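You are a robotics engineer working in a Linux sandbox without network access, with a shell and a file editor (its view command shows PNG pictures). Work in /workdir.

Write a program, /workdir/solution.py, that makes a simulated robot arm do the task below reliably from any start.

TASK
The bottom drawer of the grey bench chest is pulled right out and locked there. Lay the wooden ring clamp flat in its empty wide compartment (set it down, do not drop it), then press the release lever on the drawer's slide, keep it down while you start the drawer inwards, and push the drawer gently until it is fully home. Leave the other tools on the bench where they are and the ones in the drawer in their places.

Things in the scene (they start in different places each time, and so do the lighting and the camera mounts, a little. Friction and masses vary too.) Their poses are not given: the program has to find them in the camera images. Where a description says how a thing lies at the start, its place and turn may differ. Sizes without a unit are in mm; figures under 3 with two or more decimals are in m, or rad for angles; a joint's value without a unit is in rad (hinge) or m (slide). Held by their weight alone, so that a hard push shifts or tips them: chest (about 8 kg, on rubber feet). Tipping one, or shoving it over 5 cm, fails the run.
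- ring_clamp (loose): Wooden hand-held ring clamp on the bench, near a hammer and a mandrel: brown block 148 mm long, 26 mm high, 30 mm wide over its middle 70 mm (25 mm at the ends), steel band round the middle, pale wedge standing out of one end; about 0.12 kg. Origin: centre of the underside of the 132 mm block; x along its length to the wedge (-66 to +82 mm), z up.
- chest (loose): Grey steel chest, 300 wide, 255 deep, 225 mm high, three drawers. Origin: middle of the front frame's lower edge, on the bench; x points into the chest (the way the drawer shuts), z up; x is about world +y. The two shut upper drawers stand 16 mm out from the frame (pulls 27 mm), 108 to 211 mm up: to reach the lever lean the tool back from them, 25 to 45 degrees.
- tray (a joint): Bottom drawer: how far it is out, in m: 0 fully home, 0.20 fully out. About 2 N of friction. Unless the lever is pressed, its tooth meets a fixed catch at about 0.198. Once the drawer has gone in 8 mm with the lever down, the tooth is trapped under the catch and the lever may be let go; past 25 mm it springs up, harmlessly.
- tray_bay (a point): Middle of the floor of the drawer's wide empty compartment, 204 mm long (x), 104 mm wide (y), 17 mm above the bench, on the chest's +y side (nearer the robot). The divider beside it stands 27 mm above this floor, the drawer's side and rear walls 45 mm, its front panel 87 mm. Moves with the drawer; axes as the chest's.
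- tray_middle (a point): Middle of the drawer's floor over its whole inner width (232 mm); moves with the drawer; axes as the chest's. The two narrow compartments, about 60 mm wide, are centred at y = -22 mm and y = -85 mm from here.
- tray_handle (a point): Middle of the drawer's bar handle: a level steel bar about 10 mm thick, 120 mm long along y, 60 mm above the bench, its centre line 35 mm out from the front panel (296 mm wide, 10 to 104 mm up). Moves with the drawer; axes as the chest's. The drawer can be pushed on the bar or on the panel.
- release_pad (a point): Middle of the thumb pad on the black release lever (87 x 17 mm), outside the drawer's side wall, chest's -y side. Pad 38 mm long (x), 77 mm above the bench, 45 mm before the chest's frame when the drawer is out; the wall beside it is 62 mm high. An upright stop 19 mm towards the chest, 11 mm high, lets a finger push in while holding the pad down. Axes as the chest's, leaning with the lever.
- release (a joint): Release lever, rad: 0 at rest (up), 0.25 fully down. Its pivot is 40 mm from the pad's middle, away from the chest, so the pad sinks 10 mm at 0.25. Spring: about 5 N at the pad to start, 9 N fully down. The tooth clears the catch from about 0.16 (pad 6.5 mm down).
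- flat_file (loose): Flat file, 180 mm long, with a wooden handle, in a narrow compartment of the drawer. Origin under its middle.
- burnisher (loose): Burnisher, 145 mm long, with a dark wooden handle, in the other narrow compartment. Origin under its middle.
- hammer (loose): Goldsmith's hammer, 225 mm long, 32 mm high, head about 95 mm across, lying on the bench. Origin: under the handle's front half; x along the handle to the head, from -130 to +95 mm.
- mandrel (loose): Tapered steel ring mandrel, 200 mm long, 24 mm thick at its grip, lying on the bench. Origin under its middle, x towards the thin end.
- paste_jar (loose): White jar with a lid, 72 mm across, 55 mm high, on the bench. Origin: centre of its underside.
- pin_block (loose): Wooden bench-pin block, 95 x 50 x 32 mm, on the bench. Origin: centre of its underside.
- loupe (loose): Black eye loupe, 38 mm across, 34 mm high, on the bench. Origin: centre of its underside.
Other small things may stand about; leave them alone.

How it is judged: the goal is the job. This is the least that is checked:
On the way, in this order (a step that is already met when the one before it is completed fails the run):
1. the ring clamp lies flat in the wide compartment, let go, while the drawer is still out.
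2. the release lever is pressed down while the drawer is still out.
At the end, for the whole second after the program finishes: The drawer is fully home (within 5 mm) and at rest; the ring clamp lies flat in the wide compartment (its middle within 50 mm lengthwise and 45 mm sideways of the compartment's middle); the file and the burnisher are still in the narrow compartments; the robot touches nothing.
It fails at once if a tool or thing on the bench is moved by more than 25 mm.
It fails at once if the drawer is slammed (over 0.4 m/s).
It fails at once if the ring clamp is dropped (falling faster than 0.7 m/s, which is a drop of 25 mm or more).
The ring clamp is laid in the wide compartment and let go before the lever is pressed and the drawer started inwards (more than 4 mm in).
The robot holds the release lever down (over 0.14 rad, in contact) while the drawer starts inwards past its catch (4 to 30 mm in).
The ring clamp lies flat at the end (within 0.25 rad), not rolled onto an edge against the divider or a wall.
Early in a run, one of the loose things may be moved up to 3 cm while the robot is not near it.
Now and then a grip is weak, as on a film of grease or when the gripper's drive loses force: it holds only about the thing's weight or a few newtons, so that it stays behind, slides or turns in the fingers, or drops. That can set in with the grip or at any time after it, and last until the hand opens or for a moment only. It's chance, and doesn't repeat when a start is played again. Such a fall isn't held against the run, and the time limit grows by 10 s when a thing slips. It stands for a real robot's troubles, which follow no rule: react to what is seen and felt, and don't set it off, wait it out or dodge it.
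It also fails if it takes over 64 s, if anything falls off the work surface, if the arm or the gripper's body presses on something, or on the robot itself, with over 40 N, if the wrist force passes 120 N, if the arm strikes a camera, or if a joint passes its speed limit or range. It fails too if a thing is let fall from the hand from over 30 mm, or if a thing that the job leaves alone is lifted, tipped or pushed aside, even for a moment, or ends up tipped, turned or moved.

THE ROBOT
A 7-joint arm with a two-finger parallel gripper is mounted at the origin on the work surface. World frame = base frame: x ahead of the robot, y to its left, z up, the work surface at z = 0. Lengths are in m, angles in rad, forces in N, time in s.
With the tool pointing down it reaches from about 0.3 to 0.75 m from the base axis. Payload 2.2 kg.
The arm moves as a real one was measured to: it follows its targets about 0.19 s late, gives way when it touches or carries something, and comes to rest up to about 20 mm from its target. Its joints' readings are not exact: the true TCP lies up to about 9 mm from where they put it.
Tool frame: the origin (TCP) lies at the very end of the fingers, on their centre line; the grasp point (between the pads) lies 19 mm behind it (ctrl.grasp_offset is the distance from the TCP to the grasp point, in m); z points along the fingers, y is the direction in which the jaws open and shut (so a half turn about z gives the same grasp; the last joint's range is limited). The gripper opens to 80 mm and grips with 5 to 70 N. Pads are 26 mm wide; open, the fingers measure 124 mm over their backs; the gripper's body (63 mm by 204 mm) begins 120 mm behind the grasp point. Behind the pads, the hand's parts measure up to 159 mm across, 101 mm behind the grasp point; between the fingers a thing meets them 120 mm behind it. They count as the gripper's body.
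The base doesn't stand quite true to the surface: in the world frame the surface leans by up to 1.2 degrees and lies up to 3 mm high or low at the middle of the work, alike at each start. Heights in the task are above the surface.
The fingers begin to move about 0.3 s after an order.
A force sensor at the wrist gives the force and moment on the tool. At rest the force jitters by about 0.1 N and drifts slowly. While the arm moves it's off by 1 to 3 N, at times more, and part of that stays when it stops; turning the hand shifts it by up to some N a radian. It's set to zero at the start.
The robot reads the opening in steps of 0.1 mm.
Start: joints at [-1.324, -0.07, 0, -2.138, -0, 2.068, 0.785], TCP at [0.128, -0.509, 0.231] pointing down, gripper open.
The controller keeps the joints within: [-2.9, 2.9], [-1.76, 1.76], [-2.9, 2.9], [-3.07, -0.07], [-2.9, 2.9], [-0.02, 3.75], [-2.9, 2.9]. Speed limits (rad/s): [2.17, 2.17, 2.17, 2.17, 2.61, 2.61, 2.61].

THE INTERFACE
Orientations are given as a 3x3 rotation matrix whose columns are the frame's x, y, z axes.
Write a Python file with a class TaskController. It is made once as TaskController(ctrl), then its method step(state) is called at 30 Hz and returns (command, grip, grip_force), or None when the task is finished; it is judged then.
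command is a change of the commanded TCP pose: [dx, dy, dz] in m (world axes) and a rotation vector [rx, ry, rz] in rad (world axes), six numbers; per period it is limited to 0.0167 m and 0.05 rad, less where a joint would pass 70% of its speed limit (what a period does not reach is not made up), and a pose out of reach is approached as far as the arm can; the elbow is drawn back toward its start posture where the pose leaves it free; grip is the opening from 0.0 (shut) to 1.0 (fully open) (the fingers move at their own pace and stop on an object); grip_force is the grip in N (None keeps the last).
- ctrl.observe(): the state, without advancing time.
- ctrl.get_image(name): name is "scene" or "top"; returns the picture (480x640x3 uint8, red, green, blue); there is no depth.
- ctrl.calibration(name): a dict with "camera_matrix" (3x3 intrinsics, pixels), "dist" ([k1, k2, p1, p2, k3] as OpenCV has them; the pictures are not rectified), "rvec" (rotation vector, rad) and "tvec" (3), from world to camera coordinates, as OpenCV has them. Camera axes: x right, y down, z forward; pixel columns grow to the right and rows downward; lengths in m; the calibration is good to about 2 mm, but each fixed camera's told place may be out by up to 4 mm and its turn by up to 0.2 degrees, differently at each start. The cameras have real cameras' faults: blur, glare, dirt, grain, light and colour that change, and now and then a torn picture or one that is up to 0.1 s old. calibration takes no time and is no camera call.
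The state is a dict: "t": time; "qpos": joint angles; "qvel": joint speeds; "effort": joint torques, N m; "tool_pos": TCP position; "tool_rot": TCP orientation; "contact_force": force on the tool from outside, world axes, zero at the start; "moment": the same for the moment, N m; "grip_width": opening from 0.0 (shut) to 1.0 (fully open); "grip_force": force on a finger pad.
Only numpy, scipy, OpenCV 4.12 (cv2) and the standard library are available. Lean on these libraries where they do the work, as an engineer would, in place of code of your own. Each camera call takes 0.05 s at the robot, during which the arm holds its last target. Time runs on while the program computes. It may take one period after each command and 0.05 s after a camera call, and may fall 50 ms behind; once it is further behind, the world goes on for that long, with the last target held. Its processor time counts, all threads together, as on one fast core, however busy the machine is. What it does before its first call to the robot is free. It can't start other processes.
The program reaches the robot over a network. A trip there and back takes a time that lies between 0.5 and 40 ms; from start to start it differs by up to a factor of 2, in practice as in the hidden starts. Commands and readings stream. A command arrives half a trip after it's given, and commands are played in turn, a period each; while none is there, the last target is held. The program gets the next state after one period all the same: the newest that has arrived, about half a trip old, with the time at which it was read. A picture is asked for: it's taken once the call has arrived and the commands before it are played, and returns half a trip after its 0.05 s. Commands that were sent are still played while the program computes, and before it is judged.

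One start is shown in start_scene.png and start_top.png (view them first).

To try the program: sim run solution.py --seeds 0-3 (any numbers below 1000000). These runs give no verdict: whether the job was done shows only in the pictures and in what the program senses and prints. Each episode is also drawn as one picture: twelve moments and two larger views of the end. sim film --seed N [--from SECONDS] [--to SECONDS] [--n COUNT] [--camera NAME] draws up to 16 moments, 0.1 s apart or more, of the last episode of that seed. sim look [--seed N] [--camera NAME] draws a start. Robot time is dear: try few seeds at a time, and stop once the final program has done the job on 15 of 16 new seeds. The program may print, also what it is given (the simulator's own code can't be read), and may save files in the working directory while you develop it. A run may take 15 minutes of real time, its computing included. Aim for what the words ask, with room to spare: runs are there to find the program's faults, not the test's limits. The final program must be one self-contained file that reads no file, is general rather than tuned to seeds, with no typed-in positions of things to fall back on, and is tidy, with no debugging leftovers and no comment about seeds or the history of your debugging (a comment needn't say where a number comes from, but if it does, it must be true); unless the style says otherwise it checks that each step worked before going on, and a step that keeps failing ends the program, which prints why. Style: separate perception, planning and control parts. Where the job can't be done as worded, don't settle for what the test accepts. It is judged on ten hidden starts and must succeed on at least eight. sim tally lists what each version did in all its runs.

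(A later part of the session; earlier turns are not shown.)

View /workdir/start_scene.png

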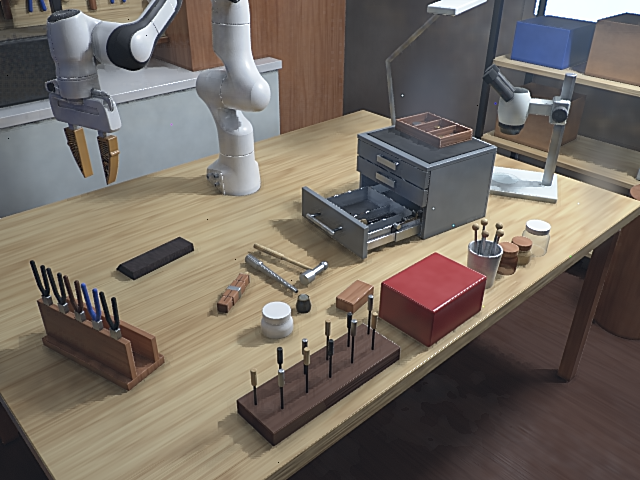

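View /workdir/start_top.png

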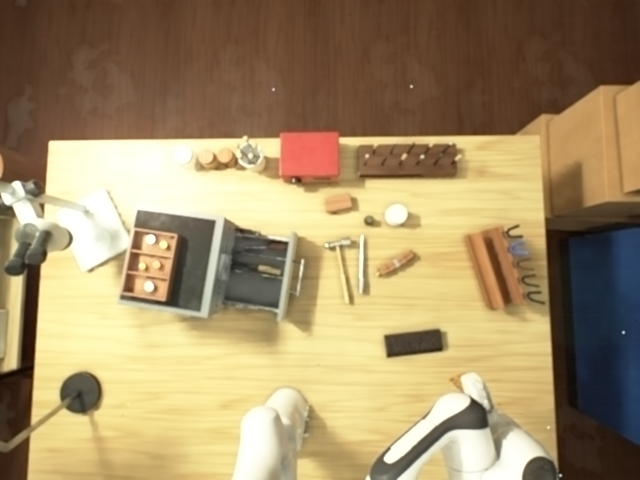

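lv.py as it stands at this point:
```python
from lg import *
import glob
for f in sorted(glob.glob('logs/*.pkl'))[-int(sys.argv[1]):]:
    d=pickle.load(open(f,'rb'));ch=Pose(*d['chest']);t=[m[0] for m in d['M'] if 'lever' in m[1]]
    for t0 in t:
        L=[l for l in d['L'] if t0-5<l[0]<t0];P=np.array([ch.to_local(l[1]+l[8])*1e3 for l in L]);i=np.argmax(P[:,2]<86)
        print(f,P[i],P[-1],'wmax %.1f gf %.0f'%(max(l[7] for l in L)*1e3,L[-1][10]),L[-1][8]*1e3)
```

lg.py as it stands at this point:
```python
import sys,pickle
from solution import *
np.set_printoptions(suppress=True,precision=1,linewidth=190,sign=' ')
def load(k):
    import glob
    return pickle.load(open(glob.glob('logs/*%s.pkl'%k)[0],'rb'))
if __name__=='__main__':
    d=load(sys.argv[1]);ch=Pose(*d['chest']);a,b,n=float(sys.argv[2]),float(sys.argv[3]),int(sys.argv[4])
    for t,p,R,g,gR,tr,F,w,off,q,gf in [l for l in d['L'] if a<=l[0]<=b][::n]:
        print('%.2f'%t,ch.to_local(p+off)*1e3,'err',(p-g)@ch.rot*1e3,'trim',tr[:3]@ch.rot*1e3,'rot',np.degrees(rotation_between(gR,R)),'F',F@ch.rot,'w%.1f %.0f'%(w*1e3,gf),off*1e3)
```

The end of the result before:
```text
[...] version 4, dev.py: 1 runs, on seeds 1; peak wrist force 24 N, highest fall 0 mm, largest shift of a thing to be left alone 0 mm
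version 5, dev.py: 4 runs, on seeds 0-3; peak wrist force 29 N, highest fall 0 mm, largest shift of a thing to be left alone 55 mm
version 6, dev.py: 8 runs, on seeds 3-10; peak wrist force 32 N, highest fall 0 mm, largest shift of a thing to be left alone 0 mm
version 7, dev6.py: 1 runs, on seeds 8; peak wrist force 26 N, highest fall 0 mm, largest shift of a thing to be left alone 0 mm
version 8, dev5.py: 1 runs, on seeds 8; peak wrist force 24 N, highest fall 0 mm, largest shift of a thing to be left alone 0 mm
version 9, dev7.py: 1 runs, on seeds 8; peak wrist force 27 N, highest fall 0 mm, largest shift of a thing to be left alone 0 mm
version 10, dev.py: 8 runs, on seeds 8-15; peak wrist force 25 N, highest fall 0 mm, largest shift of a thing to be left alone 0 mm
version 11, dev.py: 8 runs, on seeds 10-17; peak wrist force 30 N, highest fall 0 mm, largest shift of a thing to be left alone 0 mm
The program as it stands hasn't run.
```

```bash
cd /workdir && python3 lv.py 16; python3 - <<'E'
import pickle,glob
for f in sorted(glob.glob('logs/*.pkl'))[-8:]:
    d=pickle.load(open(f,'rb'));print(f,[(round(t,1),m) for t,m in d['M'] if 'lever' in m])
E
```

View /workdir/start_scene.png

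```text
logs/r219223823.pkl [ -37.6 -125.6   85.4] [ -17.3 -124.5   69.7] wmax 0.4 gf 9 [ 2.   2.2 -0.7]
logs/r219223952.pkl [ -37.5 -124.5   85.9] [ -33.6 -110.6   61.8] wmax 0.4 gf 6 [-3.9 -0.5 -0.1]
logs/r219223952.pkl [ -38.5 -129.4   85.4] [ -15.4 -129.6   71.2] wmax 0.4 gf 7 [-3.6  0.2  0.7]
logs/r219224175.pkl [ -37.5 -124.2   85.3] [ -17.1 -122.5   69.5] wmax 0.4 gf 9 [ 2.7  5.6  1.2]
logs/r219224388.pkl [ -36.7 -127.1   85.8] [ -19.8 -104.    47.5] wmax 0.4 gf 3 [ 2.8  2.4  0.4]
logs/r219224388.pkl [ -37.5 -124.9   85.4] [ -19.7 -103.    45.9] wmax 0.4 gf 3 [ 2.8  2.5  0.5]
logs/r219224388.pkl [ -36.8 -125.6   86. ] [-11.3 -98.4  44.5] wmax 0.4 gf 2 [ 2.5  2.5  0.9]
logs/r219224388.pkl [ -37.2 -125.    85.9] [ -19.  -102.8   46.3] wmax 0.4 gf 3 [ 2.8  2.9  1.3]
logs/r219368166.pkl [ -36.8 -126.5   85.7] [ -14.6 -125.6   70.3] wmax 0.4 gf 9 [ 3.4  0.7 -1.5]
logs/r219368541.pkl [ -37.1 -127.4   85.9] [ -16.9 -125.    71. ] wmax 0.4 gf 9 [ 1.1  2.9  0.9]
logs/r219396338.pkl [ -37.9 -124.1   85.6] [ -18.4 -121.3   64.1] wmax 0.4 gf 7 [ 0.3  1.5  1.1]
logs/r219418918.pkl [ -38.7 -123.8   85.9] [-22.2 -92.5  23.2] wmax 0.4 gf 7 [ 1.3  3.1  2.4]
logs/r219418918.pkl [ -35.6 -125.7   86. ] [ -15.9 -125.4   72.4] wmax 0.4 gf 8 [ 1.7  3.9  3.2]
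logs/r219691800.pkl [ -37.5 -130.2   85.8] [ -15.4 -129.    70.3] wmax 5.2 gf 10 [ 2.   2.1  0.1]
logs/r219692070.pkl [ -37.4 -130.6   85.4] [ -14.1 -128.1   70.9] wmax 5.3 gf 11 [ 2.2  2.5  0.4]
logs/r219692193.pkl [ -37.8 -129.6   85.7] [ -15.8 -128.4   70.9] wmax 5.2 gf 10 [ 3.3  0.9 -1.1]
logs/r219692419.pkl [ -37.8 -128.5   85.7] [ -16.9 -127.7   69.2] wmax 5.2 gf 8 [-3.6 -0.7  0.1]
logs/r219875798.pkl [ -37.9 -128.9   86. ] [ -20.  -120.2   68.1] wmax 5.2 gf 4 [-0.1  1.5  1.3]
logs/r219877233.pkl [ -37.7 -130.2   85.6] [ -33.5 -123.5   67.7] wmax 5.2 gf 11 [ 0.1  4.2  1.1]
logs/r219877233.pkl [ -36.4 -134.1   85.6] [ -33.9 -148.9   66.4] wmax 5.2 gf 2 [ 0.7  4.7  1.3]
logs/r219877233.pkl [ -36.4 -130.8   85.2] [ -18.5 -132.2   66.4] wmax 8.9 gf 30 [ 0.8  5.   1.7]
logs/r219887985.pkl [ -37.7 -131.4   85.2] [ -16.5 -134.8   70. ] wmax 5.2 gf 11 [ 0.4  2.   0.1]
logs/r219888418.pkl [ -37.2 -131.7   85.8] [ -15.8 -129.    70.9] wmax 5.3 gf 10 [-2.4  2.7  0.4]
logs/r219691800.pkl [(31.6, 'lever pressed 12.6 mm down, drawer 18.5 mm in')]
logs/r219692070.pkl [(30.2, 'lever pressed 11.6 mm down, drawer 19.8 mm in')]
logs/r219692193.pkl [(30.7, 'lever pressed 12.1 mm down, drawer 18.9 mm in')]
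logs/r219692419.pkl [(31.8, 'lever pressed 12.8 mm down, drawer 17.8 mm in')]
logs/r219875798.pkl [(42.1, 'the fingers slid off the lever, drawer 14.4 mm in')]
logs/r219877233.pkl [(30.0, 'shutting the drawer: the fingers slid off the lever, drawer 1.3 mm in'), (38.0, 'shutting the drawer: the fingers slid off the lever, drawer 0.9 mm in'), (48.3, 'lever pressed 8.4 mm down, drawer 17.3 mm in')]
logs/r219887985.pkl [(31.5, 'lever pressed 11.4 mm down, drawer 18.1 mm in')]
logs/r219888418.pkl [(30.9, 'lever pressed 12.5 mm down, drawer 18.2 mm in')]
```

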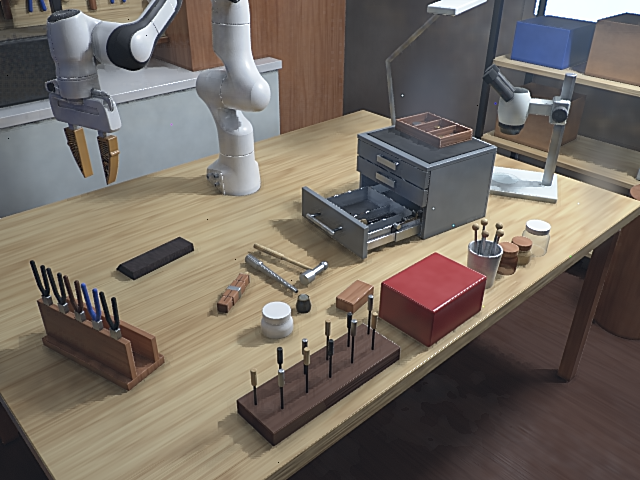

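```bash
cd /workdir && python3 lg.py 877233 26.5 30.2 3; echo; python3 lg.py 877233 34.8 38.2 3; echo; python3 lg.py 875798 37.5 42.2 3
```

```bash
cd /workdir && python3 lg.py 887985 27 31.6 3; echo; python3 lg.py 888418 26.5 31 3;  echo; python3 lg.py 877233 43.5 48.4 3
```

```text
26.52 [ -38.3 -129.8   94.5] err [-0.6  0.5  0.4] trim [ 1.  -7.5  1.9] rot [ 0.5  0.5  0.1] F [-2.7  1.6 -0.6] w5.0 0 [ 0.1  4.2  1.1]
26.62 [ -37.8 -130.9   95.2] err [-0.1 -0.5  1.1] trim [ 1.  -7.4  1.7] rot [ 0.5  0.3  0.1] F [-2.5  1.5 -0.5] w5.0 0 [ 0.1  4.2  1.1]
26.73 [ -37.4 -131.6   95.6] err [ 0.3 -1.2  1.6] trim [ 1.  -7.2  1.3] rot [ 0.5  0.2 -0. ] F [-2.5  1.5 -0.6] w5.0 0 [ 0.1  4.2  1.1]
26.82 [ -37.1 -132.3   96.1] err [ 0.6 -1.9  2. ] trim [ 0.8 -6.7  0.9] rot [ 0.6  0.1 -0.1] F [-2.3  1.3 -0.5] w5.0 0 [ 0.1  4.2  1.1]
26.93 [ -36.8 -132.8   96.3] err [ 0.9 -2.4  2.3] trim [ 0.6 -6.2  0.3] rot [ 0.6  0.  -0.1] F [-2.4  1.6 -0.6] w5.0 0 [ 0.1  4.2  1.1]
27.02 [ -36.6 -133.2   96.3] err [ 1.1 -2.8  2.2] trim [ 0.4 -5.5 -0.2] rot [ 0.6 -0.1 -0.2] F [-2.5  1.4 -0.7] w5.0 0 [ 0.1  4.2  1.1]
27.12 [ -36.6 -133.3   95.9] err [ 1.1 -2.9  1.9] trim [ 0.1 -4.8 -0.7] rot [ 0.6 -0.1 -0.1] F [-2.5  1.5 -0.5] w5.0 0 [ 0.1  4.2  1.1]
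27.23 [ -36.7 -133.4   95.4] err [ 1.  -3.   1.4] trim [-0.2 -4.  -1.1] rot [ 0.5 -0.1 -0.1] F [-2.5  1.6 -0.5] w5.0 0 [ 0.1  4.2  1.1]
27.32 [ -36.8 -133.4   95. ] err [ 0.9 -3.1  0.9] trim [-0.4 -3.3 -1.4] rot [ 0.5 -0.2 -0.1] F [-2.5  1.6 -0.4] w5.0 0 [ 0.1  4.2  1.1]
27.43 [ -37.  -133.5   94.7] err [ 0.7 -3.1  1.4] trim [-0.6 -2.5 -1.5] rot [ 0.5 -0.2 -0. ] F [-2.5  1.5 -0.6] w5.0 0 [ 0.1  4.2  1.1]
27.52 [ -37.1 -133.4   94.4] err [ 0.6 -3.   3.7] trim [-0.8 -1.7 -1.5] rot [ 0.4 -0.2  0. ] F [-2.3  1.5 -0.6] w5.0 0 [ 0.1  4.2  1.1]
27.62 [ -37.3 -133.    93.8] err [ 0.4 -2.7  5.6] trim [-0.9 -1.  -1.5] rot [ 0.4 -0.2  0. ] F [-2.4  1.6 -0.4] w5.0 0 [ 0.1  4.2  1.1]
27.73 [ -37.5 -132.3   92.3] err [ 0.2 -2.   6.6] trim [-0.9 -0.5 -1.5] rot [ 0.3 -0.2 -0. ] F [-2.2  1.8 -0.3] w5.0 0 [ 0.1  4.2  1.1]
27.82 [ -37.6 -131.5   90.1] err [ 0.1 -1.1  6.9] trim [-1.  -0.1 -1.5] rot [ 0.2 -0.1 -0.1] F [-2.6  1.6 -0.3] w5.0 0 [ 0.1  4.2  1.1]
27.93 [ -37.7 -130.6   87.4] err [ 0.1 -0.3  6.7] trim [-1.  -0.  -1.5] rot [ 0.2  0.  -0.1] F [-2.5  1.6 -0.4] w5.0 0 [ 0.1  4.2  1.1]
28.02 [ -37.7 -130.1   84.7] err [ 0.1  0.2  6.5] trim [-1.  -0.  -1.5] rot [ 0.1  0.  -0.1] F [-2.5  1.4  0.1] w5.0 0 [ 0.1  4.2  1.1]
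28.12 [ -37.6 -130.2   83.2] err [ 0.2  0.1  7.5] trim [-1.  -0.1 -1.5] rot [ 0.2 -0.  -0.2] F [-2.6  1.5  1.6] w5.0 1 [ 0.1  4.2  1.1]
28.23 [ -37.5 -130.5   83. ] err [ 0.4 -0.2 10.7] trim [-1.1 -0.1 -1.5] rot [ 0.2 -0.1 -0.2] F [-2.7  1.8  2. ] w5.0 1 [ 0.1  4.2  1.1]
28.32 [ -37.5 -130.6   82.5] err [ 0.4 -0.4 13.8] trim [-1.2 -0.1 -1.5] rot [ 0.3 -0.1 -0.1] F [-2.9  1.8  3. ] w5.0 2 [ 0.1  4.2  1.1]
28.43 [ -37.4 -130.5   81.4] err [ 0.5 -0.4 16.2] trim [-1.2 -0.1 -1.5] rot [ 0.3 -0.1 -0.1] F [-2.7  1.7  3.9] w5.0 2 [ 0.1  4.2  1.1]
28.52 [ -36.7 -128.5   78.9] err [  1.2   0.5  17.2] trim [-1.4 -0.1 -1.5] rot [ 0.4  0.   0. ] F [-3.3  3.9  4.9] w5.0 4 [ 0.1  4.2  1.1]
28.62 [ -36.6 -127.9   77.4] err [  1.3   0.2  19.2] trim [-1.8 -0.1 -1.5] rot [ 0.5  0.1  0.1] F [-3.4  3.6  6.6] w5.2 5 [ 0.1  4.2  1.1]
28.73 [ -36.7 -127.8   76.8] err [ 1.2 -0.7 22.1] trim [-2.  -0.1 -1.5] rot [ 0.5  0.   0.2] F [-3.5  3.8  8.1] w5.2 5 [ 0.1  4.2  1.1]
28.82 [ -36.7 -127.8   76.3] err [ 1.3 -1.7 25.1] trim [-2.3 -0.1 -1.5] rot [ 0.6 -0.1  0.2] F [-3.5  3.8  9.3] w5.2 6 [ 0.1  4.2  1.1]
28.93 [ -36.7 -127.7   75.8] err [ 1.3 -2.5 28.1] trim [-2.6 -0.1 -1.5] rot [ 0.6 -0.1  0.2] F [-3.8  3.6 10.9] w5.2 6 [ 0.1  4.2  1.1]
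29.02 [ -36.6 -127.6   75.4] err [ 1.4 -3.4 31.2] trim [-2.9 -0.1 -1.5] rot [ 0.6 -0.3  0.2] F [-3.8  3.8 12.3] w5.2 7 [ 0.1  4.2  1.1]
29.12 [ -36.6 -127.6   74.9] err [ 1.4 -4.4 34.2] trim [-3.2 -0.1 -1.5] rot [ 0.6 -0.4  0.2] F [-3.9  3.7 13.8] w5.2 7 [ 0.1  4.2  1.1]
29.23 [ -36.6 -127.5   74.5] err [ 1.4 -5.3 37.3] trim [-3.5 -0.1 -1.5] rot [ 0.6 -0.4  0.2] F [-4.1  3.7 15.3] w5.2 8 [ 0.1  4.2  1.1]
29.32 [ -36.5 -127.5   74.1] err [ 1.5 -6.2 40.3] trim [-3.8 -0.1 -1.5] rot [ 0.6 -0.5  0.2] F [-4.   3.8 16.7] w5.2 8 [ 0.1  4.2  1.1]
29.43 [ -36.5 -127.4   73.4] err [ 1.5 -7.2 43.2] trim [-4.1 -0.1 -1.5] rot [ 0.6 -0.6  0.2] F [-4.   3.7 18. ] w5.2 9 [ 0.1  4.2  1.1]
29.52 [ -36.2 -127.    71.9] err [ 1.8 -7.5 44.1] trim [-4.5 -0.1 -1.5] rot [ 0.6 -0.6  0.2] F [-0.5  2.2 10.3] w5.2 5 [ 0.1  4.2  1.1]
29.62 [ -35.1 -125.7   65.2] err [ 3.  -6.6 36.9] trim [-5.  -0.1 -1.5] rot [ 0.4 -0.5  0.2] F [-4.5  7.8 25.5] w5.0 20 [ 0.1  4.2  1.1]
29.73 [ -33.6 -123.9   64.8] err [ 0.9  0.9  0. ] trim [-5.2 -0.2 -1.5] rot [ 0.5 -0.4  0.3] F [-4.   7.1 22.1] w4.9 21 [ 0.1  4.2  1.1]
29.82 [ -33.3 -124.    66. ] err [ 1.2  0.8  1.2] trim [-5.4 -0.4 -1.6] rot [ 0.6 -0.5  0.4] F [-3.5  7.8 10.8] w4.9 17 [ 0.1  4.2  1.1]
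29.93 [ -33.5 -123.5   67.7] err [ 1.   1.3  2.9] trim [-5.7 -0.7 -2.2] rot [ 0.2 -0.5  0.6] F [-1.8  5.7  5.6] w4.9 11 [ 0.1  4.2  1.1]

34.81 [ -36.5 -137.3   93.7] err [ 0.3 -2.7 -0.4] trim [ 4.5 -5.5  0.4] rot [-0.4  0.3  0.4] F [-2.5  1.4 -0.6] w5.0 0 [ 0.7  4.7  1.3]
34.91 [ -36.4 -137.4   93.7] err [ 0.4 -2.9 -0.4] trim [ 4.4 -4.7  0.5] rot [-0.4  0.2  0.4] F [-2.5  1.5 -0.6] w5.0 0 [ 0.7  4.7  1.3]
35.01 [ -36.3 -137.5   93.6] err [ 0.4 -2.9  1.2] trim [ 4.3 -4.   0.5] rot [-0.4  0.2  0.4] F [-2.5  1.6 -0.6] w5.0 0 [ 0.7  4.7  1.3]
35.11 [ -36.2 -137.2   93.1] err [ 0.6 -2.7  3.3] trim [ 4.2 -3.3  0.5] rot [-0.4  0.2  0.4] F [-2.7  1.6 -0.5] w5.0 0 [ 0.7  4.7  1.3]
35.21 [ -36.1 -136.8   92.2] err [ 0.7 -2.2  4.8] trim [ 4.  -2.7  0.5] rot [-0.4  0.1  0.4] F [-2.6  1.8 -0.6] w5.0 0 [ 0.7  4.7  1.3]
35.31 [ -36.2 -135.8   90.4] err [ 0.6 -1.3  5.6] trim [ 3.9 -2.3  0.5] rot [-0.4  0.1  0.3] F [-2.8  1.8 -0.5] w5.0 0 [ 0.7  4.7  1.3]
35.41 [ -36.3 -134.9   88.2] err [ 0.5 -0.3  5.8] trim [ 3.7 -2.2  0.5] rot [-0.3  0.1  0.3] F [-2.3  1.7 -0.6] w5.0 0 [ 0.7  4.7  1.3]
35.51 [ -36.4 -134.1   85.6] err [ 0.4  0.4  5.7] trim [ 3.6 -2.2  0.5] rot [-0.3  0.1  0.3] F [-2.3  1.6 -0.6] w5.0 0 [ 0.7  4.7  1.3]
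35.61 [ -36.5 -133.6   82.9] err [ 0.3  0.9  5.5] trim [ 3.6 -2.4  0.5] rot [-0.3  0.1  0.2] F [-2.2  1.5 -0.6] w5.0 0 [ 0.7  4.7  1.3]
35.71 [ -36.6 -133.4   80.3] err [ 0.3  1.1  5.4] trim [ 3.5 -2.7  0.5] rot [-0.3  0.1  0.2] F [-2.5  1.6 -0.6] w5.0 0 [ 0.7  4.7  1.3]
35.81 [ -36.6 -133.5   78.2] err [ 0.3  1.   5.8] trim [ 3.4 -2.9  0.5] rot [-0.2  0.   0.2] F [-2.7  1.7  0.9] w5.0 1 [ 0.7  4.7  1.3]
35.91 [ -36.6 -133.9   77.5] err [ 0.3  0.6  8.2] trim [ 3.4 -3.   0.5] rot [-0.1 -0.   0.1] F [-2.6  0.9  1.7] w5.0 2 [ 0.7  4.7  1.3]
36.01 [ -36.8 -135.2   77. ] err [ 0.1 -0.5 11.3] trim [ 3.3 -3.   0.5] rot [-0.1 -0.3 -0.1] F [-2.2  0.5  2.3] w5.0 2 [ 0.7  4.7  1.3]
36.11 [ -36.5 -135.7   76.2] err [ 0.4 -0.7 14. ] trim [ 3.3 -3.   0.5] rot [ 0.  -0.4 -0.2] F [-2.7  1.   4.1] w5.0 3 [ 0.7  4.7  1.3]
36.21 [ -36.5 -135.8   75.7] err [ 0.5 -0.7 17. ] trim [ 3.2 -3.   0.5] rot [ 0.1 -0.4 -0.2] F [-2.9  1.4  5.4] w5.0 3 [ 0.7  4.7  1.3]
36.31 [ -36.5 -135.8   74.9] err [ 0.5 -0.6 19.7] trim [ 3.1 -3.   0.5] rot [ 0.2 -0.4 -0.2] F [-2.9  1.2  6.1] w5.0 4 [ 0.7  4.7  1.3]
36.41 [ -36.2 -135.7   73.3] err [ 0.8 -0.5 21.6] trim [ 3.  -3.   0.5] rot [ 0.3 -0.4 -0.2] F [-2.8  1.5  6.9] w5.0 4 [ 0.7  4.7  1.3]
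36.51 [ -35.8 -135.8   71.2] err [ 1.2 -0.5 22.9] trim [ 2.7 -3.   0.5] rot [ 0.3 -0.4 -0.2] F [-3.   1.5  7.2] w5.0 4 [ 0.7  4.7  1.3]
36.61 [ -35.5 -136.1   69.5] err [ 1.5 -0.9 24.8] trim [ 2.4 -3.   0.5] rot [ 0.4 -0.4 -0.2] F [-3.7  2.4 10.5] w5.2 5 [ 0.7  4.7  1.3]
36.71 [ -35.6 -136.2   69.1] err [ 1.4 -1.7 27.8] trim [ 2.1 -3.   0.5] rot [ 0.5 -0.4 -0.2] F [-3.7  3.  11.9] w5.2 6 [ 0.7  4.7  1.3]
36.81 [ -35.7 -136.2   68.8] err [ 1.4 -2.4 31. ] trim [ 1.8 -3.   0.5] rot [ 0.5 -0.4 -0.2] F [-3.9  3.3 13.1] w5.2 6 [ 0.7  4.7  1.3]
36.91 [ -35.7 -136.2   68.3] err [ 1.4 -3.3 34.1] trim [ 1.4 -3.   0.5] rot [ 0.6 -0.4 -0.2] F [-4.   3.4 14.8] w5.2 7 [ 0.7  4.7  1.3]
37.01 [ -35.7 -136.2   68. ] err [ 1.4 -4.2 37.2] trim [ 1.1 -3.   0.5] rot [ 0.7 -0.5 -0.2] F [-4.3  3.7 16.3] w5.2 8 [ 0.7  4.7  1.3]
37.11 [ -35.7 -136.1   67.7] err [ 1.4 -5.2 40.4] trim [ 0.8 -3.   0.5] rot [ 0.8 -0.5 -0.2] F [-4.4  3.8 17.7] w5.2 9 [ 0.7  4.7  1.3]
37.21 [ -35.6 -136.1   67.4] err [ 1.6 -6.3 43.7] trim [ 0.5 -3.   0.5] rot [ 0.9 -0.5 -0.2] F [-4.4  3.9 19. ] w5.2 9 [ 0.7  4.7  1.3]
37.31 [ -35.3 -136.    67.1] err [ 1.8 -7.1 46.9] trim [ 0.1 -3.   0.5] rot [ 1.1 -0.5 -0.2] F [-4.7  3.5 20.5] w5.2 10 [ 0.7  4.7  1.3]
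37.41 [ -34.9 -136.    66.9] err [ 2.3 -8.  50.2] trim [-0.3 -3.   0.6] rot [ 1.2 -0.5 -0.2] F [-4.6  3.3 21.8] w5.2 10 [ 0.7  4.7  1.3]
37.51 [ -34.4 -135.9   66.6] err [ 2.8 -8.8 53.4] trim [-0.9 -3.   0.6] rot [ 1.3 -0.6 -0.2] F [-4.4  3.2 23.2] w5.2 11 [ 0.7  4.7  1.3]
37.61 [ -33.9 -135.9   66.4] err [ 3.3 -9.4 56.7] trim [-1.6 -3.   0.6] rot [ 1.4 -0.6 -0.2] F [-0.6  0.8 20.2] w5.2 15 [ 0.7  4.7  1.3]
37.71 [ -33.6 -140.1   64.8] err [ 0.2 -1.  -0.5] trim [-1.9 -2.9  0.6] rot [ 1.2 -1.  -0.6] F [ 3.3 -9.1 13.3] w5.0 11 [ 0.7  4.7  1.3]
37.81 [ -33.7 -146.7   62. ] err [ 0.1 -7.5 -3.3] trim [-1.8 -1.3  1.3] rot [ 0.9 -1.6 -1.1] F [-3.2 -0.3 19.7] w4.9 8 [ 0.7  4.7  1.3]
37.91 [ -33.7 -148.7   64.8] err [ 0.1 -9.5 -0.5] trim [-1.9  0.7  1.7] rot [ 0.8 -1.7 -1. ] F [-2.3  1.   6.3] w5.0 3 [ 0.7  4.7  1.3]

37.52 [ -37.6 -133.1   94.2] err [-0.2 -2.6  0.2] trim [-0.5 -0.6 -0.5] rot [ 0.3  0.2  0.1] F [ 0.9 -0.4  0.5] w5.0 0 [-0.1  1.5  1.3]
37.62 [ -37.6 -132.8   93.5] err [-0.2 -2.3 -0.5] trim [-0.5 -0.  -0.4] rot [ 0.3  0.2  0.1] F [ 0.7 -0.3  0.2] w5.0 0 [-0.1  1.5  1.3]
37.72 [ -37.5 -132.4   92.9] err [-0.1 -1.9 -1.2] trim [-0.4  0.5 -0.2] rot [ 0.3  0.2  0.1] F [ 1.1 -0.6  0.4] w5.0 0 [-0.1  1.5  1.3]
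37.82 [ -37.3 -132.1   92.4] err [ 0.1 -1.6 -1.7] trim [-0.5  0.9  0.2] rot [ 0.3  0.2  0. ] F [ 1.  -0.5  0.3] w5.0 0 [-0.1  1.5  1.3]
37.92 [ -37.2 -131.9   92. ] err [ 0.2 -1.4 -2.1] trim [-0.5  1.3  0.7] rot [ 0.3  0.1  0. ] F [ 0.9 -0.7  0.4] w5.0 0 [-0.1  1.5  1.3]
38.02 [ -37.  -131.7   91.8] err [ 0.4 -1.2 -2.2] trim [-0.6  1.6  1.2] rot [ 0.3  0.1  0.1] F [ 1.1 -0.6  0.2] w5.0 0 [-0.1  1.5  1.3]
38.12 [ -37.  -131.7   91.8] err [ 0.5 -1.2  0.3] trim [-0.7  1.9  1.2] rot [ 0.3  0.1  0.1] F [ 1.1 -0.7  0.2] w5.0 0 [-0.1  1.5  1.3]
38.22 [ -37.  -131.7   91.8] err [ 0.5 -1.2  2.8] trim [-0.8  2.2  1.2] rot [ 0.3  0.   0.1] F [ 1.1 -0.8  0.4] w5.0 0 [-0.1  1.5  1.3]
38.32 [ -37.2 -131.5   91.1] err [ 0.2 -1.   4.6] trim [-0.9  2.5  1.2] rot [ 0.2  0.   0.1] F [ 1.  -0.5  0.5] w5.0 0 [-0.1  1.5  1.3]
38.42 [ -37.5 -130.8   89.6] err [-0.  -0.4  5.6] trim [-0.9  2.6  1.2] rot [ 0.1  0.1 -0. ] F [ 0.8 -0.6  0.3] w5.0 0 [-0.1  1.5  1.3]
38.52 [ -37.7 -129.8   87.8] err [-0.2  0.6  6.2] trim [-0.8  2.5  1.2] rot [ 0.   0.1 -0.1] F [ 1.3 -0.8  0.5] w5.0 0 [-0.1  1.5  1.3]
38.62 [ -37.9 -128.9   86. ] err [-0.4  1.5  6.9] trim [-0.8  2.2  1.2] rot [-0.1  0.2 -0.2] F [ 1.2 -0.6  0.4] w5.0 0 [-0.1  1.5  1.3]
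38.72 [ -37.8 -128.5   84.8] err [-0.3  1.9  8.2] trim [-0.7  1.8  1.2] rot [-0.1  0.1 -0.2] F [ 0.8 -0.8  1.4] w5.0 1 [-0.1  1.5  1.3]
38.82 [ -37.7 -128.2   84.3] err [-0.1  2.2 10.2] trim [-0.6  1.2  1.2] rot [-0.1  0.1 -0.2] F [ 0.7 -0.4  1.7] w5.0 1 [-0.1  1.5  1.3]
38.92 [ -37.6 -128.1   83.7] err [-0.1  2.2 12.4] trim [-0.6  0.8  1.2] rot [-0.1  0.1 -0.2] F [ 0.7 -0.1  2.7] w5.0 1 [-0.1  1.5  1.3]
39.02 [ -37.5 -128.1   83. ] err [  0.1   1.8  15.3] trim [-0.6  0.8  1.2] rot [ 0.   0.1 -0.2] F [ 0.2  0.   3.3] w5.0 2 [-0.1  1.5  1.3]
39.12 [ -37.3 -128.1   81.9] err [  0.2   1.6  17.7] trim [-0.6  0.8  1.2] rot [ 0.1  0.1 -0.2] F [ 0.6 -0.1  3.8] w5.0 2 [-0.1  1.5  1.3]
39.22 [ -36.9 -128.    80. ] err [  0.7   1.3  19.3] trim [-0.7  0.8  1.2] rot [ 0.1  0.  -0.1] F [ 0.8 -0.2  4.8] w5.0 2 [-0.1  1.5  1.3]
39.32 [ -36.6 -128.    78.2] err [  1.   1.  21.] trim [-0.9  0.8  1.2] rot [ 0.2  0.  -0.1] F [ 0.2  0.   6.6] w5.0 3 [-0.1  1.5  1.3]
39.42 [ -36.7 -127.9   77. ] err [  0.9   0.6  23.3] trim [-1.1  0.8  1.2] rot [ 0.3 -0.  -0.1] F [ 0.2  0.3  7.9] w5.0 4 [-0.1  1.5  1.3]
39.52 [ -36.7 -127.9   76.4] err [  0.9   0.1  26.2] trim [-1.3  0.8  1.2] rot [ 0.4 -0.1 -0. ] F [ 0.3  0.5  9.3] w5.0 4 [-0.1  1.5  1.3]
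39.62 [ -36.7 -127.9   75.9] err [ 1.  -0.5 29.2] trim [-1.5  0.8  1.2] rot [ 0.5 -0.1 -0. ] F [  0.1   0.4  10.3] w5.0 5 [-0.1  1.5  1.3]
39.72 [ -36.6 -127.9   75.3] err [ 1.  -1.  32.1] trim [-1.7  0.8  1.2] rot [ 0.6 -0.1  0. ] F [-0.1  0.6 11.8] w5.0 6 [-0.1  1.5  1.3]
39.82 [ -36.6 -127.9   74.7] err [ 1.1 -1.8 35. ] trim [-2.   0.8  1.2] rot [ 0.7 -0.1  0. ] F [-0.2  1.  13.4] w5.0 6 [-0.1  1.5  1.3]
39.92 [ -36.6 -127.9   74.2] err [ 1.1 -2.6 38. ] trim [-2.2  0.8  1.2] rot [ 0.7 -0.2  0.1] F [-0.3  1.4 14.2] w5.0 7 [-0.1  1.5  1.3]
40.02 [ -36.5 -127.8   73.5] err [ 1.2 -3.6 40.8] trim [-2.4  0.8  1.2] rot [ 0.8 -0.2  0.1] F [-0.2  1.3 15.7] w5.2 8 [-0.1  1.5  1.3]
40.12 [ -36.4 -127.7   71.9] err [ 1.3 -4.4 39.5] trim [-2.7  0.8  1.2] rot [ 0.8 -0.2  0. ] F [ 2.3 -0.1  9.1] w5.0 5 [-0.1  1.5  1.3]
40.22 [ -35.4 -127.7   65.3] err [ 2.3 -5.2 34. ] trim [-3.1  0.8  1.2] rot [ 0.7 -0.3 -0.1] F [-3.2  8.9 21.5] w5.0 17 [-0.1  1.5  1.3]
40.32 [ -34.1 -125.2   64.6] err [ 3.6 -6.3 30.9] trim [-3.9  0.8  1.2] rot [ 0.8 -0.1  0. ] F [-0.2  6.  19.8] w4.9 20 [-0.1  1.5  1.3]
40.42 [ -34.  -124.9   64.7] err [ 3.7 -8.6 29.3] trim [-4.8  0.8  1.2] rot [ 0.9 -0.   0. ] F [  0.1   4.1  18.5] w4.9 19 [-0.1  1.5  1.3]
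40.52 [ -34.  -124.4   64.9] err [ 3.7 -9.7 28.5] trim [-5.7  0.8  1.3] rot [ 1.  -0.   0.1] F [  1.1   1.4  16.3] w4.9 18 [-0.1  1.5  1.3]
40.62 [ -34.1 -124.2   65. ] err [  1.6 -10.2  28.6] trim [-5.7  0.8  1.3] rot [ 1.  -0.1  0.1] F [  1.6   0.3  15.3] w4.9 17 [-0.1  1.5  1.3]
40.72 [ -34.  -124.1   65. ] err [ -0.4 -10.5  28.7] trim [-5.7  0.8  1.3] rot [ 0.9 -0.2  0. ] F [ 1.4 -0.1 15. ] w4.9 17 [-0.1  1.5  1.3]
40.82 [ -33.9 -124.1   65. ] err [ -2.2 -10.8  28.8] trim [-5.7  0.8  1.3] rot [ 0.8 -0.3 -0.1] F [ 0.7 -0.  14.9] w4.9 17 [-0.1  1.5  1.3]
40.92 [ -33.7 -124.    65. ] err [ -4.  -11.1  29. ] trim [-5.7  0.8  1.3] rot [ 0.7 -0.4 -0.1] F [ 0.2 -0.2 15.1] w4.9 17 [-0.1  1.5  1.3]
41.02 [ -33.5 -124.    65. ] err [ -5.8 -11.4  29.1] trim [-5.7  0.8  1.3] rot [ 0.6 -0.5 -0.2] F [-0.5 -0.1 15.2] w4.9 17 [-0.1  1.5  1.3]
41.12 [ -33.4 -124.    65. ] err [ -7.7 -11.7  29.1] trim [-5.7  0.8  1.3] rot [ 0.5 -0.6 -0.2] F [-1.  -0.2 15.2] w4.9 17 [-0.1  1.5  1.3]
41.22 [ -32.7 -124.    65. ] err [ -9.  -11.9  29.3] trim [-5.7  0.8  1.3] rot [ 0.5 -0.7 -0.2] F [-1.2 -0.4 14.7] w4.9 17 [-0.1  1.5  1.3]
41.32 [ -31.4 -124.    65. ] err [ -9.7 -12.1  29.7] trim [-5.7  0.8  1.2] rot [ 0.5 -0.8 -0.2] F [-1.  -0.5 14.6] w4.9 16 [-0.1  1.5  1.3]
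41.42 [ -29.8 -123.9   65. ] err [-10.1 -12.1  30.2] trim [-5.7  0.8  1.2] rot [ 0.5 -0.9 -0.1] F [-1.1 -0.8 14. ] w4.9 16 [-0.1  1.5  1.3]
41.52 [ -28.2 -123.9   65.1] err [-10.5 -12.   30.8] trim [-5.7  0.8  1.2] rot [ 0.5 -1.  -0. ] F [-0.9 -1.  14. ] w4.9 16 [-0.1  1.5  1.3]
41.62 [ -26.5 -123.8   65.1] err [-10.8 -11.9  31.2] trim [-5.7  0.8  1.2] rot [ 0.4 -1.   0.1] F [-1.3 -1.  14.6] w4.9 16 [-0.1  1.5  1.3]
41.72 [ -24.8 -123.8   65. ] err [-11.1 -11.8  31.6] trim [-5.7  0.8  1.2] rot [ 0.4 -1.1  0.2] F [-1.4 -1.2 14.5] w4.9 16 [-0.1  1.5  1.3]
41.82 [ -22.2 -122.4   65. ] err [ 1.1  0.6  0.1] trim [-5.8  0.8  1.2] rot [ 0.3 -0.9  0.3] F [-1.2  1.3 16.9] w4.8 14 [-0.1  1.5  1.3]
41.92 [ -19.1 -119.7   64.1] err [ 4.3  3.3 -0.8] trim [-6.6  0.1  1.3] rot [ 0.2 -0.5  0.5] F [-0.5 -0.1 13.1] w4.9 6 [-0.1  1.5  1.3]
42.02 [ -19.7 -120.3   66.8] err [ 3.6  2.7  1.9] trim [-7.6 -0.6  1.1] rot [-0.3 -0.3  0.5] F [ 3.2  2.4  5.8] w5.0 4 [-0.1  1.5  1.3]
```

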